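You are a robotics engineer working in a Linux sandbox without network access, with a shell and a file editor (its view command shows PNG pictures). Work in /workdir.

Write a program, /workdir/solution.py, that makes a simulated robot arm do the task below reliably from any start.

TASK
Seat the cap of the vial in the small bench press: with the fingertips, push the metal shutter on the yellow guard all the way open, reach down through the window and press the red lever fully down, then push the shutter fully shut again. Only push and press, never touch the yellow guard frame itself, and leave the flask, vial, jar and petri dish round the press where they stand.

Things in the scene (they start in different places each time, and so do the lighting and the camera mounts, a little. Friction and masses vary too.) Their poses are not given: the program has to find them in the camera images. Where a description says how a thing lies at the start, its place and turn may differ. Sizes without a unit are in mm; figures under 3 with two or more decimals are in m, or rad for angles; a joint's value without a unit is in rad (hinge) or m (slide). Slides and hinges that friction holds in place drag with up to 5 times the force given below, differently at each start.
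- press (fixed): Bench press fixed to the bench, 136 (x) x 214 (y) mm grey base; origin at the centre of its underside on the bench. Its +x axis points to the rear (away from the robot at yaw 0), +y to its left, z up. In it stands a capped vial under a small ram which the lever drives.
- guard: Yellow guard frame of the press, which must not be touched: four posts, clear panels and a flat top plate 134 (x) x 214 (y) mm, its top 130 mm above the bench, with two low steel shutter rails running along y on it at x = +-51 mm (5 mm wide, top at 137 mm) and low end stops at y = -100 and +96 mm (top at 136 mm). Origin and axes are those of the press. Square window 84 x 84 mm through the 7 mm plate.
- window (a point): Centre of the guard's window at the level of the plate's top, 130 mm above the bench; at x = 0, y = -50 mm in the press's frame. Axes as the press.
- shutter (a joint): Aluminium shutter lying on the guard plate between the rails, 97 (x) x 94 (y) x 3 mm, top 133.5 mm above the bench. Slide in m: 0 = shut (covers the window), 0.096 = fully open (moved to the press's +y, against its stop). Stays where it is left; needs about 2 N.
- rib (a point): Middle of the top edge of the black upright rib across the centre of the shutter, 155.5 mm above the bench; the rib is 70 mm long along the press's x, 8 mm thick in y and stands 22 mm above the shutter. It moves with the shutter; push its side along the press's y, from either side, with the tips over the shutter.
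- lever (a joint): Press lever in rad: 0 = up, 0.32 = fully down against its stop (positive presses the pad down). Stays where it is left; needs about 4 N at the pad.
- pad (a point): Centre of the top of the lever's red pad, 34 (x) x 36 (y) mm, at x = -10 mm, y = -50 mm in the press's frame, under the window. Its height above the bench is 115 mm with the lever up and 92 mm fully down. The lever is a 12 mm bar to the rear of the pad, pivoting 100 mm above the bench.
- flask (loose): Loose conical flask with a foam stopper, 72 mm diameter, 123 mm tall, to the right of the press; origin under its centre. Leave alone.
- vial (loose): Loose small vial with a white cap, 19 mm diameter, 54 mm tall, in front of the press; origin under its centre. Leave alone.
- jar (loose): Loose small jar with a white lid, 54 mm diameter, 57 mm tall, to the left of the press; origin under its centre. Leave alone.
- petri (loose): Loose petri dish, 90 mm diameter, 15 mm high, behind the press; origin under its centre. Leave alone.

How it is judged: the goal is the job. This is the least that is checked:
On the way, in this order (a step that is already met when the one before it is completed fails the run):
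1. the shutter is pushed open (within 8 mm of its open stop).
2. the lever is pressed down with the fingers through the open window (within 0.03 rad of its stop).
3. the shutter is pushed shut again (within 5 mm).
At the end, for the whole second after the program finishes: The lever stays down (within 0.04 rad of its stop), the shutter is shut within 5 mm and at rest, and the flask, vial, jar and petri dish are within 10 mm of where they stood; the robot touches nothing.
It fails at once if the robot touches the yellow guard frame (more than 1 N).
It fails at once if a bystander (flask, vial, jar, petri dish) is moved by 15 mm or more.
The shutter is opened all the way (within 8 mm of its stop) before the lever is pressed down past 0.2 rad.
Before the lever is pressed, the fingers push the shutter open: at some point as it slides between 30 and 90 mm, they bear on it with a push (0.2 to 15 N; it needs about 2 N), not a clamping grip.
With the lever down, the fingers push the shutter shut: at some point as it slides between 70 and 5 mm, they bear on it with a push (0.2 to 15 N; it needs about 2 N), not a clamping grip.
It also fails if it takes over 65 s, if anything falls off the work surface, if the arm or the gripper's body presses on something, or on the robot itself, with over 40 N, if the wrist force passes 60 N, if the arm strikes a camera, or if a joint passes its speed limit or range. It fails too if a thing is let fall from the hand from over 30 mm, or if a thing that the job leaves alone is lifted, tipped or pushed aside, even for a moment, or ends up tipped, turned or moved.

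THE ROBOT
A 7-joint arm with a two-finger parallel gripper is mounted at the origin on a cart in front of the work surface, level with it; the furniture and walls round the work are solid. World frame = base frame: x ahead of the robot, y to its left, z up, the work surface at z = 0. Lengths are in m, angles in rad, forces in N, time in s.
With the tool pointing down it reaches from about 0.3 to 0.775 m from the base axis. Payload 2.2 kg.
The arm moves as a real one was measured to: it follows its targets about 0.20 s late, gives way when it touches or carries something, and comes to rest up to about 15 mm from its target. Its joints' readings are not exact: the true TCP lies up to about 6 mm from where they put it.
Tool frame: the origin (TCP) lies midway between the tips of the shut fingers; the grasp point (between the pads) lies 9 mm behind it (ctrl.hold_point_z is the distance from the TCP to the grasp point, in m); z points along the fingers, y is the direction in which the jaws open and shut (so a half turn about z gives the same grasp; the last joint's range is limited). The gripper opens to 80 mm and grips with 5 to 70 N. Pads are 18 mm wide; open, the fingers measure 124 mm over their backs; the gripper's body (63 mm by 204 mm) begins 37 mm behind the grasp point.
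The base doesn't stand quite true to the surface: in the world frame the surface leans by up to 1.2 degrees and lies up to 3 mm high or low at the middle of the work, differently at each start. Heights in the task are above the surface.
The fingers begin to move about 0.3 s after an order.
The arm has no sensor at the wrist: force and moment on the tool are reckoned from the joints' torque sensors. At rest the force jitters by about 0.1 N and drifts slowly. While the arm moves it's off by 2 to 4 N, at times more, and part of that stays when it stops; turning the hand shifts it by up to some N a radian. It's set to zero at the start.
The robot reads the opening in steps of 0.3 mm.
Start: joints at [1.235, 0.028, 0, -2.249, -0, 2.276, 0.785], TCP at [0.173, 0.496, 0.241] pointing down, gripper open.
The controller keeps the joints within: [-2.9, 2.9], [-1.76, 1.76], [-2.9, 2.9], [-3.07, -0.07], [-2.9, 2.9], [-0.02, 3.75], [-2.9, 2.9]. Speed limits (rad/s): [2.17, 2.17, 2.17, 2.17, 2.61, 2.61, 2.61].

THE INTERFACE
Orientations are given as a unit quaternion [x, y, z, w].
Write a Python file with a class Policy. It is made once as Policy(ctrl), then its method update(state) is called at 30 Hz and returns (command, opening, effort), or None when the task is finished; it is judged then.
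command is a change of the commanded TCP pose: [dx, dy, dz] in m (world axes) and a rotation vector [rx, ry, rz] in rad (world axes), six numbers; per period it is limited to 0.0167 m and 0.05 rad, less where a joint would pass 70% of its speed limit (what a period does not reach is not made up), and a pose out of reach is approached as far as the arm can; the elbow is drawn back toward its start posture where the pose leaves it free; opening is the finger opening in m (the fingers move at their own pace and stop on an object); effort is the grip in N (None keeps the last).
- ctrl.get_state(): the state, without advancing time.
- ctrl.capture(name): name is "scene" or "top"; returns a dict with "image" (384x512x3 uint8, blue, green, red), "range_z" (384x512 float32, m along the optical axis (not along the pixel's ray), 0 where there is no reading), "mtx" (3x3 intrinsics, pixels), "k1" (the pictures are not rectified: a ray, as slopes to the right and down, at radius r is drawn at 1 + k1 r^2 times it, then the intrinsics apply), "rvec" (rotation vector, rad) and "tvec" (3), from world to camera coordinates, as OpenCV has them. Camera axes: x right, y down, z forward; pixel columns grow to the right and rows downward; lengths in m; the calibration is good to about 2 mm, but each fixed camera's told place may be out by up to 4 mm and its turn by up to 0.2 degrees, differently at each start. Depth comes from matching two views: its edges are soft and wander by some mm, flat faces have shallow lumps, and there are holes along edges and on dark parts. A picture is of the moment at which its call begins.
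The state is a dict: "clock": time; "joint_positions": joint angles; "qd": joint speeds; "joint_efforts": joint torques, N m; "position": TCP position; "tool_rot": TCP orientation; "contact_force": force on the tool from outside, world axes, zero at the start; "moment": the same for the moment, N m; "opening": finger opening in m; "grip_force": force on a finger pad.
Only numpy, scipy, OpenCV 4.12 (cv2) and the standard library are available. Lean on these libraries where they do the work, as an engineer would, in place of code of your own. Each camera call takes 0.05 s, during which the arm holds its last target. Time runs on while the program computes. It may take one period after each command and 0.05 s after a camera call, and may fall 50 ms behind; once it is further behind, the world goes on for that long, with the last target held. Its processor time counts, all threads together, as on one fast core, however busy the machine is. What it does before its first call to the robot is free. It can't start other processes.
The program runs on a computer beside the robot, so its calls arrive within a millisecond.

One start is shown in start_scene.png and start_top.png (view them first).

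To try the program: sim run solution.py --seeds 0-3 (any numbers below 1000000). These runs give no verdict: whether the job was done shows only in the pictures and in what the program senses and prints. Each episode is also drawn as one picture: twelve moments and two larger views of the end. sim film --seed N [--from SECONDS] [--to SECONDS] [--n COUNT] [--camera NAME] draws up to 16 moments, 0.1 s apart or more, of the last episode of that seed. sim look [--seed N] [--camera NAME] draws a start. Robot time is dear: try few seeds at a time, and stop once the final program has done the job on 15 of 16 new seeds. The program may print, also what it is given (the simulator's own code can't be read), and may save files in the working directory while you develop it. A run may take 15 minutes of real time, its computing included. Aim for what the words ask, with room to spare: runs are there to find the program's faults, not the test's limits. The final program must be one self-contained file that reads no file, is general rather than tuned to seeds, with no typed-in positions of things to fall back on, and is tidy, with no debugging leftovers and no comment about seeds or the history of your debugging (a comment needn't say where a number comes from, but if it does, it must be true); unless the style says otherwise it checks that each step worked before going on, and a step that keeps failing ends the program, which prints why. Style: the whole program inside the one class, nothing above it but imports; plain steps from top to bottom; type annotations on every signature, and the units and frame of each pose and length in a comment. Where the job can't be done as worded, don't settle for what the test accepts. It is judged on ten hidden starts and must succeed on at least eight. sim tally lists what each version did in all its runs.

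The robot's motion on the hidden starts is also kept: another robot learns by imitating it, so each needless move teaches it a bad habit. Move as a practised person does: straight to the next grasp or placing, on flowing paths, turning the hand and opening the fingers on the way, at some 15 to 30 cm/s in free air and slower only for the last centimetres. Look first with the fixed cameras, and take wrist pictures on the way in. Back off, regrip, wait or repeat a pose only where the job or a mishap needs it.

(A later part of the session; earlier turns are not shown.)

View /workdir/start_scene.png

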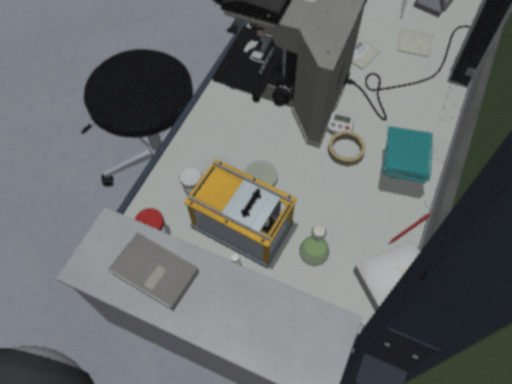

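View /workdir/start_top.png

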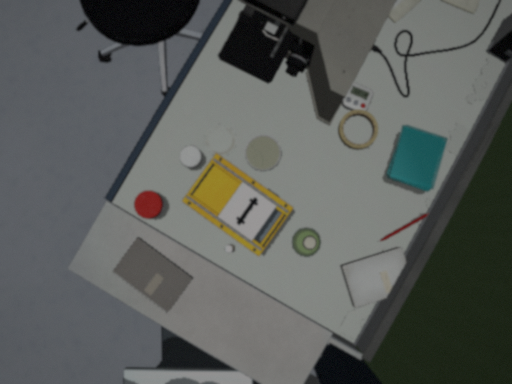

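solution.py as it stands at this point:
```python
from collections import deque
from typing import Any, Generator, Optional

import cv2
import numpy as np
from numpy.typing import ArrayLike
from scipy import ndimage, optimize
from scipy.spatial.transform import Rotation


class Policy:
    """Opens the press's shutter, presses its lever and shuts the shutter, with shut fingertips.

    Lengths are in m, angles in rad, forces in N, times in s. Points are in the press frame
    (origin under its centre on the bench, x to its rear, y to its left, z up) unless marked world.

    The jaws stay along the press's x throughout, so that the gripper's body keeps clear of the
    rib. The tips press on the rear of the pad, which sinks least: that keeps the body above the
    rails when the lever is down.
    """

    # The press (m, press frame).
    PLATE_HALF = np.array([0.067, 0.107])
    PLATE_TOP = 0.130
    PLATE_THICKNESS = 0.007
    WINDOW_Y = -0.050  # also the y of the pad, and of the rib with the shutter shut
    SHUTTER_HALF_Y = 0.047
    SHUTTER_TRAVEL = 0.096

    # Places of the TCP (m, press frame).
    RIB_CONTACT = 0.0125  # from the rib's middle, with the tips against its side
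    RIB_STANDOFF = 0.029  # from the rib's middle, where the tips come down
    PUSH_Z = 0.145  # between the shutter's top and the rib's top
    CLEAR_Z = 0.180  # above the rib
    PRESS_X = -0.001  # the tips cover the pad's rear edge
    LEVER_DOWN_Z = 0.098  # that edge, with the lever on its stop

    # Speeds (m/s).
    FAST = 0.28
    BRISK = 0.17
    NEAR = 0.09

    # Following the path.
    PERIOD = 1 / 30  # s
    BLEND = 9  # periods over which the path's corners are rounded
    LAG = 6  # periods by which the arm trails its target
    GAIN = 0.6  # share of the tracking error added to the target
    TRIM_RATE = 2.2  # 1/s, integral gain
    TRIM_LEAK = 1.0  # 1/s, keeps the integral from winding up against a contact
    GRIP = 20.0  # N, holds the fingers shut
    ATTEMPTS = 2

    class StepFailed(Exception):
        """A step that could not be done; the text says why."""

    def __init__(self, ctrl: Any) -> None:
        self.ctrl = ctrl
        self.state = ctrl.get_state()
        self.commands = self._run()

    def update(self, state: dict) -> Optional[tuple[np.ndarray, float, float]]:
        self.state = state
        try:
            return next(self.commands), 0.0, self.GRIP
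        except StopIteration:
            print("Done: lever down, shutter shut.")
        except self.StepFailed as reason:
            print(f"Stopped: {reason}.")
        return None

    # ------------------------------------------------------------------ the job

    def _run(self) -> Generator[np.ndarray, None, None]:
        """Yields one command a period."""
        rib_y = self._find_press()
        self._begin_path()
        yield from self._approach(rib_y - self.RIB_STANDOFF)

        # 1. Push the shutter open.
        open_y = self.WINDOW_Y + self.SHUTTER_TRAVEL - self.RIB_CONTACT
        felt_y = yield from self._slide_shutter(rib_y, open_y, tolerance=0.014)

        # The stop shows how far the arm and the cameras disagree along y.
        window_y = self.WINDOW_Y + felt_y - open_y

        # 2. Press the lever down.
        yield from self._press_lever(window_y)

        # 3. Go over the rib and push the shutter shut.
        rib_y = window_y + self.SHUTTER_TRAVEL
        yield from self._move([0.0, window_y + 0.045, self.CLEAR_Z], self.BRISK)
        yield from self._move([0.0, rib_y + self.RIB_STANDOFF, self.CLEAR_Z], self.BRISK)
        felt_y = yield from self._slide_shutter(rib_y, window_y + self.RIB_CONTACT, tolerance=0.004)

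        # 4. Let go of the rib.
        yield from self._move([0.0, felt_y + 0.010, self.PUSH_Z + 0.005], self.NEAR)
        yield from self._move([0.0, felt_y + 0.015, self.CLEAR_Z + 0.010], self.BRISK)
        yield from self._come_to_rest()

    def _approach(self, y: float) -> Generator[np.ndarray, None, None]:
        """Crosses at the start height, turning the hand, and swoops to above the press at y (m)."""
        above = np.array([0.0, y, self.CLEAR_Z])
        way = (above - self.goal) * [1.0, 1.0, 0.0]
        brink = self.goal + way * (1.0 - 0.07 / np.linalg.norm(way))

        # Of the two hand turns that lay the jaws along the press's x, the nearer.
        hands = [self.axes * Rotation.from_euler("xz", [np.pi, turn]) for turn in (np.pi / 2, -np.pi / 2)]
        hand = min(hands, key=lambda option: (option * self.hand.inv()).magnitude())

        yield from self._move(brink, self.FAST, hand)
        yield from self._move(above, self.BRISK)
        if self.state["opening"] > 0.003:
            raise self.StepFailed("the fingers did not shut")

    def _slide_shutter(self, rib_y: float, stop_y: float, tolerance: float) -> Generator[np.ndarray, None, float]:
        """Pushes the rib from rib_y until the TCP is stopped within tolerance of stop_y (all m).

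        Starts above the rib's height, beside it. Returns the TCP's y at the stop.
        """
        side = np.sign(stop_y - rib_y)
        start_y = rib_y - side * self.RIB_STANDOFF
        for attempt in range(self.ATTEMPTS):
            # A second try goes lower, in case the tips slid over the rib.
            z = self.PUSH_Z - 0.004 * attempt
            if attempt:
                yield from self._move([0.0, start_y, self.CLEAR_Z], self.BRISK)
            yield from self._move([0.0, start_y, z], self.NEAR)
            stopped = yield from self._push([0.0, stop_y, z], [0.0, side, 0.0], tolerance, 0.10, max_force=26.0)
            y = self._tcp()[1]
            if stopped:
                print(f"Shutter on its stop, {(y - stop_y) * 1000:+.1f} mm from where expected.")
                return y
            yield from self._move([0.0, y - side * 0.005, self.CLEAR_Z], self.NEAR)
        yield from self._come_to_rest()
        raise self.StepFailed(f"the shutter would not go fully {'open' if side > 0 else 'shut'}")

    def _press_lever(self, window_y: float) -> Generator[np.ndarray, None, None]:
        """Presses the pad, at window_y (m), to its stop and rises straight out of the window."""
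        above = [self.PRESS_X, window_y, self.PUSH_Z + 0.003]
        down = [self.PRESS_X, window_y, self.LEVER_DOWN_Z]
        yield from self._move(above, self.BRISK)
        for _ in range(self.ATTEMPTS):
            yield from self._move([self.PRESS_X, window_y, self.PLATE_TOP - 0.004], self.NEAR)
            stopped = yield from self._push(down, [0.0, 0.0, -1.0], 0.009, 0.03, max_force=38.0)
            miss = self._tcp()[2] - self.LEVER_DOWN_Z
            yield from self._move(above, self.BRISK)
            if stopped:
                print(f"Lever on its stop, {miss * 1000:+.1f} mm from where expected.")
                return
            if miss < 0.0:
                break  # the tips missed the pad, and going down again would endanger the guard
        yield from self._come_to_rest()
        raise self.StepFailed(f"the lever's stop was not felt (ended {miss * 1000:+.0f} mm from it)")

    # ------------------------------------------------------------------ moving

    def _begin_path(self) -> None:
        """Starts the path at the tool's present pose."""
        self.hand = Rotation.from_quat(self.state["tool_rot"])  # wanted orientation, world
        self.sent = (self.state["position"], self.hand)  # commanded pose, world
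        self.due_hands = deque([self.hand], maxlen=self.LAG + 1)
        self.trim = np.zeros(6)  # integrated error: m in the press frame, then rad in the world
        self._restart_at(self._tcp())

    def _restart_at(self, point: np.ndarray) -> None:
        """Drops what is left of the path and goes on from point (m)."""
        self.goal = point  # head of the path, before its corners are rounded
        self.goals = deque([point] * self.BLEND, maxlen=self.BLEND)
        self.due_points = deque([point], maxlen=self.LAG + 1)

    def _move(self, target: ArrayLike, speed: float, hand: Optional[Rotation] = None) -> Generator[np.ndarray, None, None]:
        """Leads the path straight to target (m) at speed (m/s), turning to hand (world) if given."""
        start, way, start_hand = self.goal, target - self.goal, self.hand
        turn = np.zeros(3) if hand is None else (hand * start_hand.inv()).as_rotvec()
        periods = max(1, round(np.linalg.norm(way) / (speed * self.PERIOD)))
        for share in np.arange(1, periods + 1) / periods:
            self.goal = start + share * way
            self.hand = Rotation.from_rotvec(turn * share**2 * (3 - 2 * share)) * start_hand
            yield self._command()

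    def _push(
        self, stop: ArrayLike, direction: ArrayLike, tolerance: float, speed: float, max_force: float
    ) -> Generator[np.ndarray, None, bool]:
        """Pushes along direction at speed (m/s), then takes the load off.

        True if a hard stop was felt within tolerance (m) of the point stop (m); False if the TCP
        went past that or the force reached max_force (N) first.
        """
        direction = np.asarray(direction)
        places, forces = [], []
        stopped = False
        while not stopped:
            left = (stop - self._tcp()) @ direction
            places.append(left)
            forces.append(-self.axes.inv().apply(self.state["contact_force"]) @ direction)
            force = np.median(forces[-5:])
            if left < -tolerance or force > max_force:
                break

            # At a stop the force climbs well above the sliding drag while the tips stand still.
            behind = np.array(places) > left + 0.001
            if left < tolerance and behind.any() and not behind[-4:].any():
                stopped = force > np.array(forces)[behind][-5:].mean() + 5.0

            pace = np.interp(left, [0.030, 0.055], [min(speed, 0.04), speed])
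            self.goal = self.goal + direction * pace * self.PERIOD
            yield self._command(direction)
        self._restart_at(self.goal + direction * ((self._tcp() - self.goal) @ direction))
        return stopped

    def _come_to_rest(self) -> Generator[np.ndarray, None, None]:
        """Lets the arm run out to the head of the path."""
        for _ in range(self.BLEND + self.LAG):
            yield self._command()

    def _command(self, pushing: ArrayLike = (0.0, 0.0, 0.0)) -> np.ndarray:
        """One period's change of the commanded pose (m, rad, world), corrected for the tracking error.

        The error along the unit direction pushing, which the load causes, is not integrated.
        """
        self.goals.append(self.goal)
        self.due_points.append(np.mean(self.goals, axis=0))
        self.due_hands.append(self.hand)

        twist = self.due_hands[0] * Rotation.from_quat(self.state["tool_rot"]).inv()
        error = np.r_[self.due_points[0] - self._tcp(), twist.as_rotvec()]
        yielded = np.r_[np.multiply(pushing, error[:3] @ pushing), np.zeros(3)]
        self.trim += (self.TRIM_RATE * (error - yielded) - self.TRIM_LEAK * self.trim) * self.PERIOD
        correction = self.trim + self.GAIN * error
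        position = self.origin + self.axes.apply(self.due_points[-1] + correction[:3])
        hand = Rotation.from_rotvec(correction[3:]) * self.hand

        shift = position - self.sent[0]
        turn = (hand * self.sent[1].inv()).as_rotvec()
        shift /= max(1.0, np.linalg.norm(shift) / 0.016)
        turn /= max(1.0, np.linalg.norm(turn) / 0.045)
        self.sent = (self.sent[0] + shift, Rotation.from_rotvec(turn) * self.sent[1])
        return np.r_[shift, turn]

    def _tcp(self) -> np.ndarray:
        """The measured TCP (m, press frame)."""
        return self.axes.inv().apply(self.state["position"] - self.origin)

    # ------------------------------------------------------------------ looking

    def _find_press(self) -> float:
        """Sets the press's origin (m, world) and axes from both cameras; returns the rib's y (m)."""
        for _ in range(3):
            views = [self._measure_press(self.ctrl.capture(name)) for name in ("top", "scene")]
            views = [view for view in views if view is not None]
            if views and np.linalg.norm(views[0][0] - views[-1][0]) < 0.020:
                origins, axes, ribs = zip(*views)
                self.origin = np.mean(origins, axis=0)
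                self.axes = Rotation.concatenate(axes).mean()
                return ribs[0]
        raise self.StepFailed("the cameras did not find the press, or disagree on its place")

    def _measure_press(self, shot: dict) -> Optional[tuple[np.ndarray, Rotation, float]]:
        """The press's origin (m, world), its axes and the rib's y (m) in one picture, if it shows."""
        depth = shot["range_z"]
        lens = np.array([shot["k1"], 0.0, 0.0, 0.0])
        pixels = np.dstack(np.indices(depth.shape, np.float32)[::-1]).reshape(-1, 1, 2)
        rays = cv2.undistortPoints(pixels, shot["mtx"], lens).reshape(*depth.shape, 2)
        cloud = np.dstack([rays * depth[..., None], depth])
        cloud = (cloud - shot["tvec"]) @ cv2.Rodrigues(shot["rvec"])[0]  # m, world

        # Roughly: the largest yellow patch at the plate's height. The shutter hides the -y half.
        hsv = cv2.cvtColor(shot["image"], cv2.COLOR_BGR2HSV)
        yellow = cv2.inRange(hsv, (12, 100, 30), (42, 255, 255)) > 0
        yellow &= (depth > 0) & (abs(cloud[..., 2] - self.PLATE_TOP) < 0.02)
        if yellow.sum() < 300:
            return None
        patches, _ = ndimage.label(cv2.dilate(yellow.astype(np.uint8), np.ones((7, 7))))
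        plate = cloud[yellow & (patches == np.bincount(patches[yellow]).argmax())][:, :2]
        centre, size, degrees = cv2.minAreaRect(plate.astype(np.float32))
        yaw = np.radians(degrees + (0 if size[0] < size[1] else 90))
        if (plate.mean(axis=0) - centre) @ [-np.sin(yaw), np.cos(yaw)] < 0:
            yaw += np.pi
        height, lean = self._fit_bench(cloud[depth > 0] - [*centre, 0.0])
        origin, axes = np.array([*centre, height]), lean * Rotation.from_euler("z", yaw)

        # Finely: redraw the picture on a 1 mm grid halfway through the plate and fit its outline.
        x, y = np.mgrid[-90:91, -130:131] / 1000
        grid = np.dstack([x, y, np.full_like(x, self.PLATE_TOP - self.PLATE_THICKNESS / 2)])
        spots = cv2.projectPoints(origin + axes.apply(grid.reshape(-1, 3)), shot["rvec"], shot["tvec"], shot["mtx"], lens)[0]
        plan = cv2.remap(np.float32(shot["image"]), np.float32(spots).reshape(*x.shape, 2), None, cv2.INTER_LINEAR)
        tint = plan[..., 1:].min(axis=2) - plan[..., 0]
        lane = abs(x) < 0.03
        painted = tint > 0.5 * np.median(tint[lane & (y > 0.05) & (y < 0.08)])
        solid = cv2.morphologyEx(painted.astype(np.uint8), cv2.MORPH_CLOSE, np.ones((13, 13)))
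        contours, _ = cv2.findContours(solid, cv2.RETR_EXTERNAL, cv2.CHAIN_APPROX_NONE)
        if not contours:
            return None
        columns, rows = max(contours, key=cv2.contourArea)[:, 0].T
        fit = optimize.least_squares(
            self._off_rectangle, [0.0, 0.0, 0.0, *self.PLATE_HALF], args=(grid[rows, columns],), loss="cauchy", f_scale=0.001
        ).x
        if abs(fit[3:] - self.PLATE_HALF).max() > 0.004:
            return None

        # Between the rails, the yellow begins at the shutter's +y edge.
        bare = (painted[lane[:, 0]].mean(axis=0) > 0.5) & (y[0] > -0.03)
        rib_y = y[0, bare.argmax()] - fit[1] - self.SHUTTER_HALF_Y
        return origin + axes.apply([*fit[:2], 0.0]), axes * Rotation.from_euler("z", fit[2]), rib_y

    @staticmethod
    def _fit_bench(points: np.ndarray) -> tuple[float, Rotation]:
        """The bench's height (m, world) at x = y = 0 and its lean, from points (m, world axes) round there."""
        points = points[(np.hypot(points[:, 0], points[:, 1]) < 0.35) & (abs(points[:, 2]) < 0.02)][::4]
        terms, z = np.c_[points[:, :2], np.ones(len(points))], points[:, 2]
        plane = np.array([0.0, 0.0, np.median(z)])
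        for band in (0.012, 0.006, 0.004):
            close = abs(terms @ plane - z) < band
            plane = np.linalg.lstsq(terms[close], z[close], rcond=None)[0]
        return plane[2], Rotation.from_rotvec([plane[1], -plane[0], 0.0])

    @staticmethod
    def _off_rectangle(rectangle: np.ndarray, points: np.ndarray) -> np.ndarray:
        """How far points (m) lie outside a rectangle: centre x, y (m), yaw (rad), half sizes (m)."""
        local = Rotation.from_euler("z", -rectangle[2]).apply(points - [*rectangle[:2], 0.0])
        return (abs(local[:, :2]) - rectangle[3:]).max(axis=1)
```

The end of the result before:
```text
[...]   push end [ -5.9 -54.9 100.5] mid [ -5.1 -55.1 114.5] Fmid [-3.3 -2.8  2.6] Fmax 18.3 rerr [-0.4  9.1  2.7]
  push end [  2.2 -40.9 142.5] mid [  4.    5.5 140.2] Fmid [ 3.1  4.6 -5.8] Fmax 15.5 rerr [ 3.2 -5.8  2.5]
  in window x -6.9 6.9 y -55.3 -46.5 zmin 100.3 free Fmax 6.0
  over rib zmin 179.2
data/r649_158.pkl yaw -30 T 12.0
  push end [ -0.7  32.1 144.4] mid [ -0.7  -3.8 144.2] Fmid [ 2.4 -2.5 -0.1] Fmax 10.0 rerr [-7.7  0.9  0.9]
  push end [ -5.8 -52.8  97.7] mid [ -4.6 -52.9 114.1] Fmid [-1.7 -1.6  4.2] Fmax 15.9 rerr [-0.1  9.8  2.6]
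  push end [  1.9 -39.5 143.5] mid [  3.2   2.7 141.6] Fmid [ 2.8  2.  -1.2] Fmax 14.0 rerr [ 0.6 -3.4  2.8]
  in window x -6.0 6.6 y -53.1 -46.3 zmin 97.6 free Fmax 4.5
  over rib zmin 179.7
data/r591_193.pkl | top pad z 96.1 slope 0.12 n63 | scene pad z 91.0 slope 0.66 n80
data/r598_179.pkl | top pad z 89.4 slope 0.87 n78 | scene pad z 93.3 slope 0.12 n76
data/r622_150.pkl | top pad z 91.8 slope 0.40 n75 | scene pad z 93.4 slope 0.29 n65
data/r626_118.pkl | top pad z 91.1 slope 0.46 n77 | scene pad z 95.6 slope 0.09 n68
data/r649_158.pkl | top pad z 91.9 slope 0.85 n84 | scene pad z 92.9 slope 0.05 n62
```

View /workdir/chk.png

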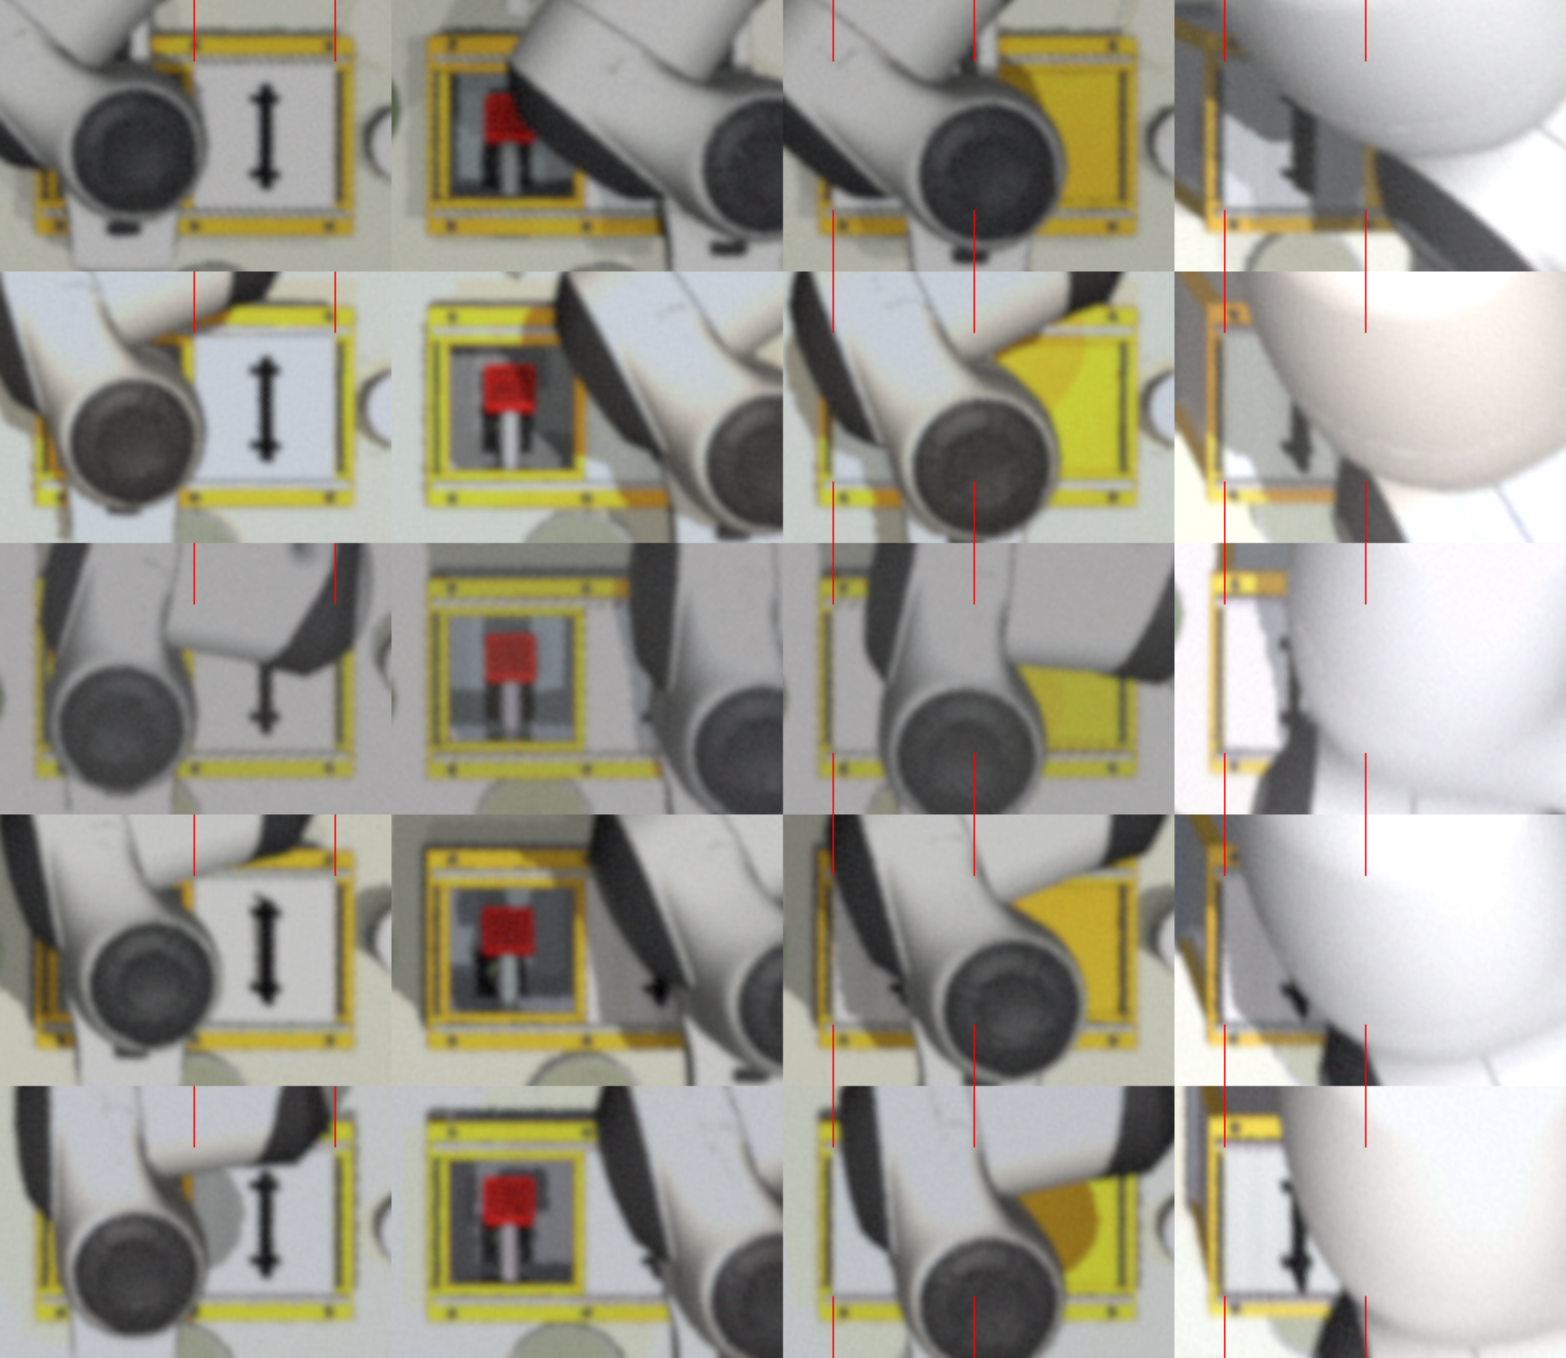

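```bash
cd /workdir; python3 - <<'E'
s=open('solution.py').read()
def rep(a,b,n=1):
    global s
    assert s.count(a)==n,(a,s.count(a));s=s.replace(a,b)
rep("""    def _move(self, target: ArrayLike, speed: float, hand: Optional[Rotation] = None) -> Generator[np.ndarray, None, None]:
""","""    def _move(
        self, target: ArrayLike, speed: float, hand: Optional[Rotation] = None
    ) -> Generator[np.ndarray, None, None]:
""")
rep("""        spots = cv2.projectPoints(origin + axes.apply(grid.reshape(-1, 3)), shot["rvec"], shot["tvec"], shot["mtx"], lens)[0]
        plan = cv2.remap(np.float32(shot["image"]), np.float32(spots).reshape(*x.shape, 2), None, cv2.INTER_LINEAR)
""","""        in_world = origin + axes.apply(grid.reshape(-1, 3))
        spots = cv2.projectPoints(in_world, shot["rvec"], shot["tvec"], shot["mtx"], lens)[0].reshape(*x.shape, 2)
        plan = cv2.remap(np.float32(shot["image"]), np.float32(spots), None, cv2.INTER_LINEAR)
""")
rep("""        fit = optimize.least_squares(
            self._off_rectangle, [0.0, 0.0, 0.0, *self.PLATE_HALF], args=(grid[rows, columns],), loss="cauchy", f_scale=0.001
        ).x
""","""        outline, guess = grid[rows, columns], [0.0, 0.0, 0.0, *self.PLATE_HALF]
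        fit = optimize.least_squares(self._off_rectangle, guess, args=(outline,), loss="cauchy", f_scale=0.001).x
""")
rep("[0.0, side, 0.0], tolerance, 0.10, max_force=26.0)","[0.0, side, 0.0], tolerance, self.SLIDING, 26.0)")
rep("0.009, 0.03, max_force=38.0)","tolerance=0.009, speed=self.SEATING, max_force=38.0)")
rep("""            stopped = yield from self._push([0.0, stop_y, z], [0.0, side, 0.0], tolerance, self.SLIDING, 26.0)
""","""            stop = [0.0, stop_y, z]
            stopped = yield from self._push(stop, [0.0, side, 0.0], tolerance, self.SLIDING, max_force=26.0)
""")
rep("""    NEAR = 0.09
""","""    NEAR = 0.09
    SLIDING = 0.10
    SEATING = 0.03  # onto a stop
""")
rep("""            pace = np.interp(left, [0.015, 0.035]""","",0)
rep("np.interp(left, [0.030, 0.055], [min(speed, 0.04), speed])","np.interp(left, [0.025, 0.055], [self.SEATING, speed])")
rep("""        places, forces = [], []
""","""        places, forces = [], []  # m left to the stop, and N against the push, period by period
""")
rep("""        brink = self.goal + way * (1.0 - 0.07 / np.linalg.norm(way))
""","""        brink = self.goal + way * (1.0 - 0.07 / np.linalg.norm(way))  # m, where the swoop begins
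""")
open('solution.py','w').write(s)
E
cat > mock.py <<'E'
import pickle,numpy as np
from scipy.spatial.transform import Rotation as R
from solution import Policy
d=pickle.load(open('data/g3.pkl','rb'))
def go(name,shutter=True,lever=.098,blind=False,drag=5,sdrag=3):
    class C:
        def get_state(s):return dict(d['state'])
        def capture(s,n):
            c=dict(d[n][0])
            if blind:c['image']=c['image']*0
            return c
    p=Policy(C());st=dict(d['state']);u=st['position'].copy();x=u.copy();r=R.from_quat(st['tool_rot']);rib=-.04;pad=.115;n=0;fm=0
    print('--',name)
    while (c:=p.update(st)) is not None:
        n+=1;u=u+c[0][:3];r=R.from_rotvec(c[0][3:])*r
        T=lambda w:p.axes.inv().apply(w-p.origin)
        a,t=T(x),T(u);b=a+(t-a)*.17;f=np.zeros(3)
        if shutter and b[2]<.155 and abs(b[1]-rib)<.0125:
            s=np.sign(rib-a[1]);F=s*(t[1]-(rib-s*.0125))*500
            if F>sdrag: rib=np.clip(rib+s*(F-sdrag)/500*.17,-.05,.046)
            b[1]=rib-s*.0125;f[1]=-s*(sdrag if -.05<rib<.046 and F>sdrag else F)
        if b[2]<pad:
            F=(pad-t[2])*650
            if F>drag:pad=max(lever,pad-(F-drag)/650*.17)
            b[2]=pad;f[2]=drag if F>drag and pad>lever else F
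        x=p.origin+p.axes.apply(b);fm=max(fm,abs(f).max())
        st=dict(st,position=x,tool_rot=r.as_quat(),opening=0.,contact_force=p.axes.apply(f)+np.random.randn(3)*1.2)
    print('   t %.1f rib %.3f pad %.3f Fmax %.0f'%(n/30,rib,pad,fm))
go('normal');go('high drag',drag=26,sdrag=10);go('no rib',shutter=False);go('jammed lever',lever=.113);go('no stop',lever=.05);go('blind',blind=True)
E
python3 mock.py; awk 'length>120' solution.py; python3 - <<'E'
import pickle,glob,numpy as np
L=pickle.load(open(glob.glob('/workdir/data/r*')[0],'rb'))['log'];X=np.array([l['tcp'] for l in L]);print(np.round(np.linalg.norm(np.diff(X,axis=0),axis=1)*3000)[::3].astype(int))
E
```

```text
-- normal
Shutter on its stop, -0.0 mm from where expected.
Lever on its stop, -0.0 mm from where expected.
Shutter on its stop, +0.0 mm from where expected.
Done: lever down, shutter shut.
   t 12.1 rib -0.050 pad 0.098 Fmax 13
-- high drag
Shutter on its stop, -0.0 mm from where expected.
Lever on its stop, -0.0 mm from where expected.
Shutter on its stop, +0.0 mm from where expected.
Done: lever down, shutter shut.
   t 13.0 rib -0.050 pad 0.098 Fmax 35
-- no rib
Stopped: the shutter would not go fully open.
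   t 10.1 rib -0.040 pad 0.115 Fmax 0
-- jammed lever
Shutter on its stop, -0.0 mm from where expected.
Stopped: the lever's stop was not felt (ended +15 mm from it).
   t 11.1 rib 0.046 pad 0.113 Fmax 40
-- no stop
Shutter on its stop, -0.0 mm from where expected.
Stopped: the lever's stop was not felt (ended -9 mm from it).
   t 8.7 rib 0.046 pad 0.089 Fmax 11
-- blind
Stopped: the cameras did not find the press, or disagree on its place.
   t 0.0 rib -0.040 pad 0.115 Fmax 0
[ 0  0  3 11 23 31 34 32 28 25 26 29 30 29 27 27 27 27 27 28 29 29 27 27
 28 29 28 28 28 26 23 20 18 17 15 13 10  9  8  8  8  3  5 10 13 12 10  8
  7  6  5  0  0  0  1  4  8 14 18 19 16  8  4  8  9  6  4  2  1  0  1  3
  4  4  4  0  1  2  3  6 12 18 22 20 18 19 18 17 15 12 24  5  6  8  9  9
  8  7  8 11 12 11  9  8  8  7  5  4  0  0  0  1  1  4  5 10 14 14  9]
```

```bash
cd /workdir; sed -i 's/range(self.BLEND + self.LAG)/range(self.BLEND + 2 * self.LAG)/' solution.py; sim run solution.py --seeds 100-107
```

```text
seed 100: ran (13.43 s)
  peaks (forces smoothed over 0.04 s; joint_speed as a share of its limit): {'wrist_N': 14.15, 'joint_speed': 0.34}
  printed:
    Shutter on its stop, +3.3 mm from where expected.
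    Lever on its stop, +0.2 mm from where expected.
    Shutter on its stop, +0.5 mm from where expected.
    Done: lever down, shutter shut.
seed 101: ran (13.75 s, 0.05 s of it while the program computed)
  peaks (forces smoothed over 0.04 s; joint_speed as a share of its limit): {'wrist_N': 16.56, 'joint_speed': 0.32}
  printed:
    Shutter on its stop, -3.4 mm from where expected.
    Lever on its stop, +1.6 mm from where expected.
    Shutter on its stop, -0.6 mm from where expected.
    Done: lever down, shutter shut.
seed 102: ran (13.23 s, 0.07 s of it while the program computed)
  peaks (forces smoothed over 0.04 s; joint_speed as a share of its limit): {'wrist_N': 14.65, 'joint_speed': 0.28}
  printed:
    Shutter on its stop, +0.1 mm from where expected.
    Lever on its stop, -1.9 mm from where expected.
    Shutter on its stop, +0.2 mm from where expected.
    Done: lever down, shutter shut.
seed 103: ran (13.6 s, 0.07 s of it while the program computed)
  peaks (forces smoothed over 0.04 s; joint_speed as a share of its limit): {'wrist_N': 16.14, 'joint_speed': 0.32}
  printed:
    Shutter on its stop, -1.9 mm from where expected.
    Lever on its stop, +2.1 mm from where expected.
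    Shutter on its stop, -0.5 mm from where expected.
    Done: lever down, shutter shut.
seed 104: ran (13.43 s)
  peaks (forces smoothed over 0.04 s; joint_speed as a share of its limit): {'wrist_N': 15.35, 'joint_speed': 0.27}
  printed:
    Shutter on its stop, +1.5 mm from where expected.
    Lever on its stop, +2.4 mm from where expected.
    Shutter on its stop, -0.4 mm from where expected.
    Done: lever down, shutter shut.
seed 105: ran (13.27 s)
  peaks (forces smoothed over 0.04 s; joint_speed as a share of its limit): {'wrist_N': 16.24, 'joint_speed': 0.29}
  printed:
    Shutter on its stop, -3.0 mm from where expected.
    Lever on its stop, -0.5 mm from where expected.
    Shutter on its stop, -0.6 mm from where expected.
    Done: lever down, shutter shut.
seed 106: ran (13.7 s)
  peaks (forces smoothed over 0.04 s; joint_speed as a share of its limit): {'wrist_N': 16.38, 'joint_speed': 0.32}
  printed:
    Shutter on its stop, +0.4 mm from where expected.
    Lever on its stop, -0.5 mm from where expected.
    Shutter on its stop, -0.8 mm from where expected.
    Done: lever down, shutter shut.
seed 107: ran (13.9 s)
  peaks (forces smoothed over 0.04 s; joint_speed as a share of its limit): {'wrist_N': 16.42, 'joint_speed': 0.33}
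  printed:
    Shutter on its stop, -0.4 mm from where expected.
    Lever on its stop, +1.0 mm from where expected.
    Shutter on its stop, -1.0 mm from where expected.
    Done: lever down, shutter shut.
seed 100 drawn, picture: /workdir/pics/film_27_100.png
seed 101 drawn, picture: /workdir/pics/film_27_101.png
seed 102 drawn, picture: /workdir/pics/film_27_102.png
seed 103 drawn, picture: /workdir/pics/film_27_103.png
seed 104 drawn, picture: /workdir/pics/film_27_104.png
seed 105 drawn, picture: /workdir/pics/film_27_105.png
seed 106 drawn, picture: /workdir/pics/film_27_106.png
seed 107 drawn, picture: /workdir/pics/film_27_107.png
8 run
```

```bash
cd /workdir; sim run solution.py --seeds 108-115 | grep -v drawn; sim tally; python3 - <<'E'
import cv2,glob,numpy as np
fs=sorted(glob.glob('pics/film_*_1[01][0-9].png'),key=lambda f:f[-7:])
T=[]
for f in fs:
    im=cv2.imread(f);t=np.hstack([im[790:1030,150:420],im[790:1030,830:1030]]);cv2.putText(t,f[-7:-4],(5,18),0,.6,(0,0,255),2);T.append(t)
cv2.imwrite('ends.png',np.vstack([np.hstack(T[i:i+4]) for i in range(0,16,4)]))
E
```

View /workdir/ends.png

```text
seed 108: ran (13.73 s)
  peaks (forces smoothed over 0.04 s; joint_speed as a share of its limit): {'wrist_N': 15.91, 'joint_speed': 0.29}
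  printed:
    Shutter on its stop, +3.8 mm from where expected.
    Lever on its stop, -3.3 mm from where expected.
    Shutter on its stop, -0.5 mm from where expected.
    Done: lever down, shutter shut.
seed 109: ran (13.3 s)
  peaks (forces smoothed over 0.04 s; joint_speed as a share of its limit): {'wrist_N': 18.55, 'joint_speed': 0.3}
  printed:
    Shutter on its stop, +3.4 mm from where expected.
    Lever on its stop, +2.8 mm from where expected.
    Shutter on its stop, +0.4 mm from where expected.
    Done: lever down, shutter shut.
seed 110: ran (13.37 s)
  peaks (forces smoothed over 0.04 s; joint_speed as a share of its limit): {'wrist_N': 16.66, 'joint_speed': 0.29}
  printed:
    Shutter on its stop, -0.5 mm from where expected.
    Lever on its stop, +1.5 mm from where expected.
    Shutter on its stop, -0.3 mm from where expected.
    Done: lever down, shutter shut.
seed 111: ran (13.73 s)
  peaks (forces smoothed over 0.04 s; joint_speed as a share of its limit): {'wrist_N': 16.46, 'joint_speed': 0.31}
  printed:
    Shutter on its stop, +1.9 mm from where expected.
    Lever on its stop, +0.5 mm from where expected.
    Shutter on its stop, -0.9 mm from where expected.
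    Done: lever down, shutter shut.
seed 112: ran (13.43 s)
  peaks (forces smoothed over 0.04 s; joint_speed as a share of its limit): {'wrist_N': 18.12, 'joint_speed': 0.32}
  printed:
    Shutter on its stop, -0.2 mm from where expected.
    Lever on its stop, +1.2 mm from where expected.
    Shutter on its stop, -0.1 mm from where expected.
    Done: lever down, shutter shut.
seed 113: ran (13.63 s, 0.07 s of it while the program computed)
  peaks (forces smoothed over 0.04 s; joint_speed as a share of its limit): {'wrist_N': 17.87, 'joint_speed': 0.32}
  printed:
    Shutter on its stop, -2.7 mm from where expected.
    Lever on its stop, +2.2 mm from where expected.
    Shutter on its stop, -0.8 mm from where expected.
    Done: lever down, shutter shut.
seed 114: ran (13.42 s, 0.05 s of it while the program computed)
  peaks (forces smoothed over 0.04 s; joint_speed as a share of its limit): {'wrist_N': 17.79, 'joint_speed': 0.33}
  printed:
    Shutter on its stop, +2.7 mm from where expected.
    Lever on its stop, +0.1 mm from where expected.
    Shutter on its stop, +0.1 mm from where expected.
    Done: lever down, shutter shut.
seed 115: ran (13.8 s)
  peaks (forces smoothed over 0.04 s; joint_speed as a share of its limit): {'wrist_N': 16.88, 'joint_speed': 0.32}
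  printed:
    Shutter on its stop, +2.1 mm from where expected.
    Lever on its stop, -0.5 mm from where expected.
    Shutter on its stop, -0.7 mm from where expected.
    Done: lever down, shutter shut.
8 run
version 1, grab.py: 8 runs, on seeds 0-7; peak wrist force 0 N, highest fall 0 mm, largest shift of a thing to be left alone 1 mm
version 2, exp.py: 1 runs, on seeds 0; peak wrist force 34 N, highest fall 0 mm, largest shift of a thing to be left alone 0 mm
version 3, dev.py: 1 runs, on seeds 0; peak wrist force 19 N, highest fall 0 mm, largest shift of a thing to be left alone 0 mm
version 4, dev.py: 4 runs, on seeds 1-4; peak wrist force 21 N, highest fall 0 mm, largest shift of a thing to be left alone 0 mm
version 5, dev.py: 5 runs, on seeds 5-9; peak wrist force 17 N, highest fall 0 mm, largest shift of a thing to be left alone 1 mm
version 6, solution.py as it stands: 16 runs, on seeds 100-115; peak wrist force 19 N, highest fall 0 mm, largest shift of a thing to be left alone 0 mm
```

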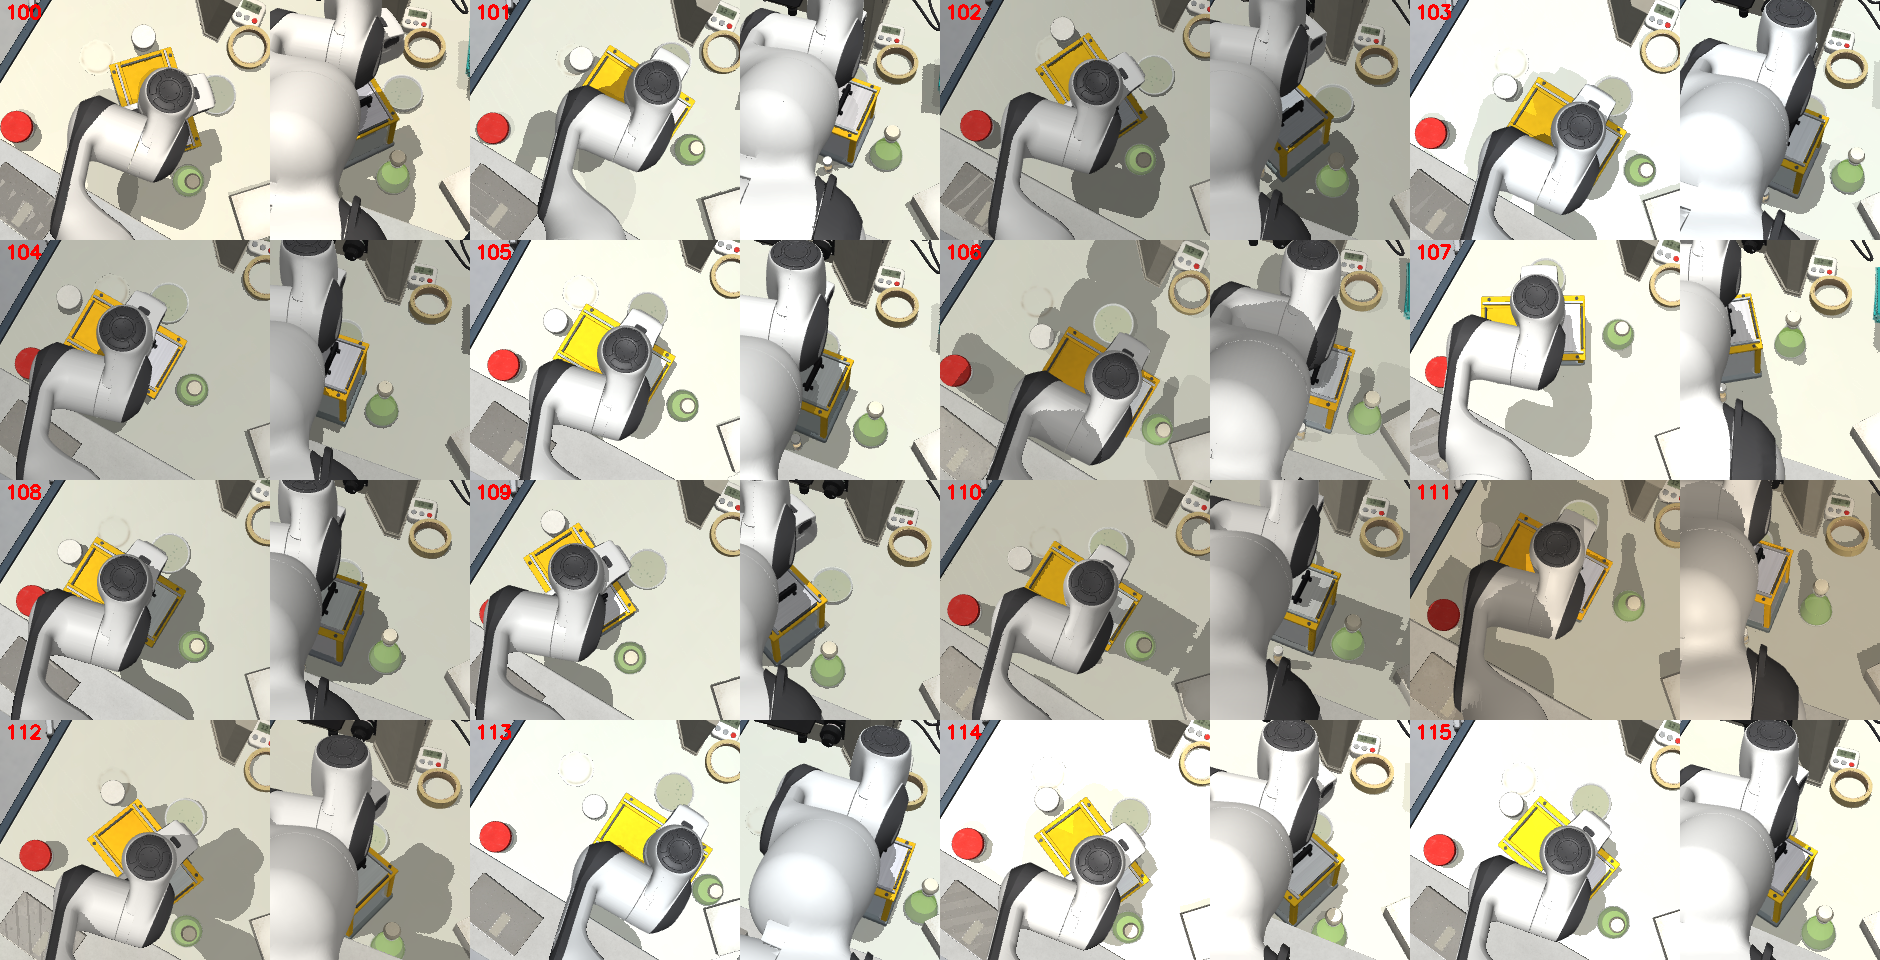

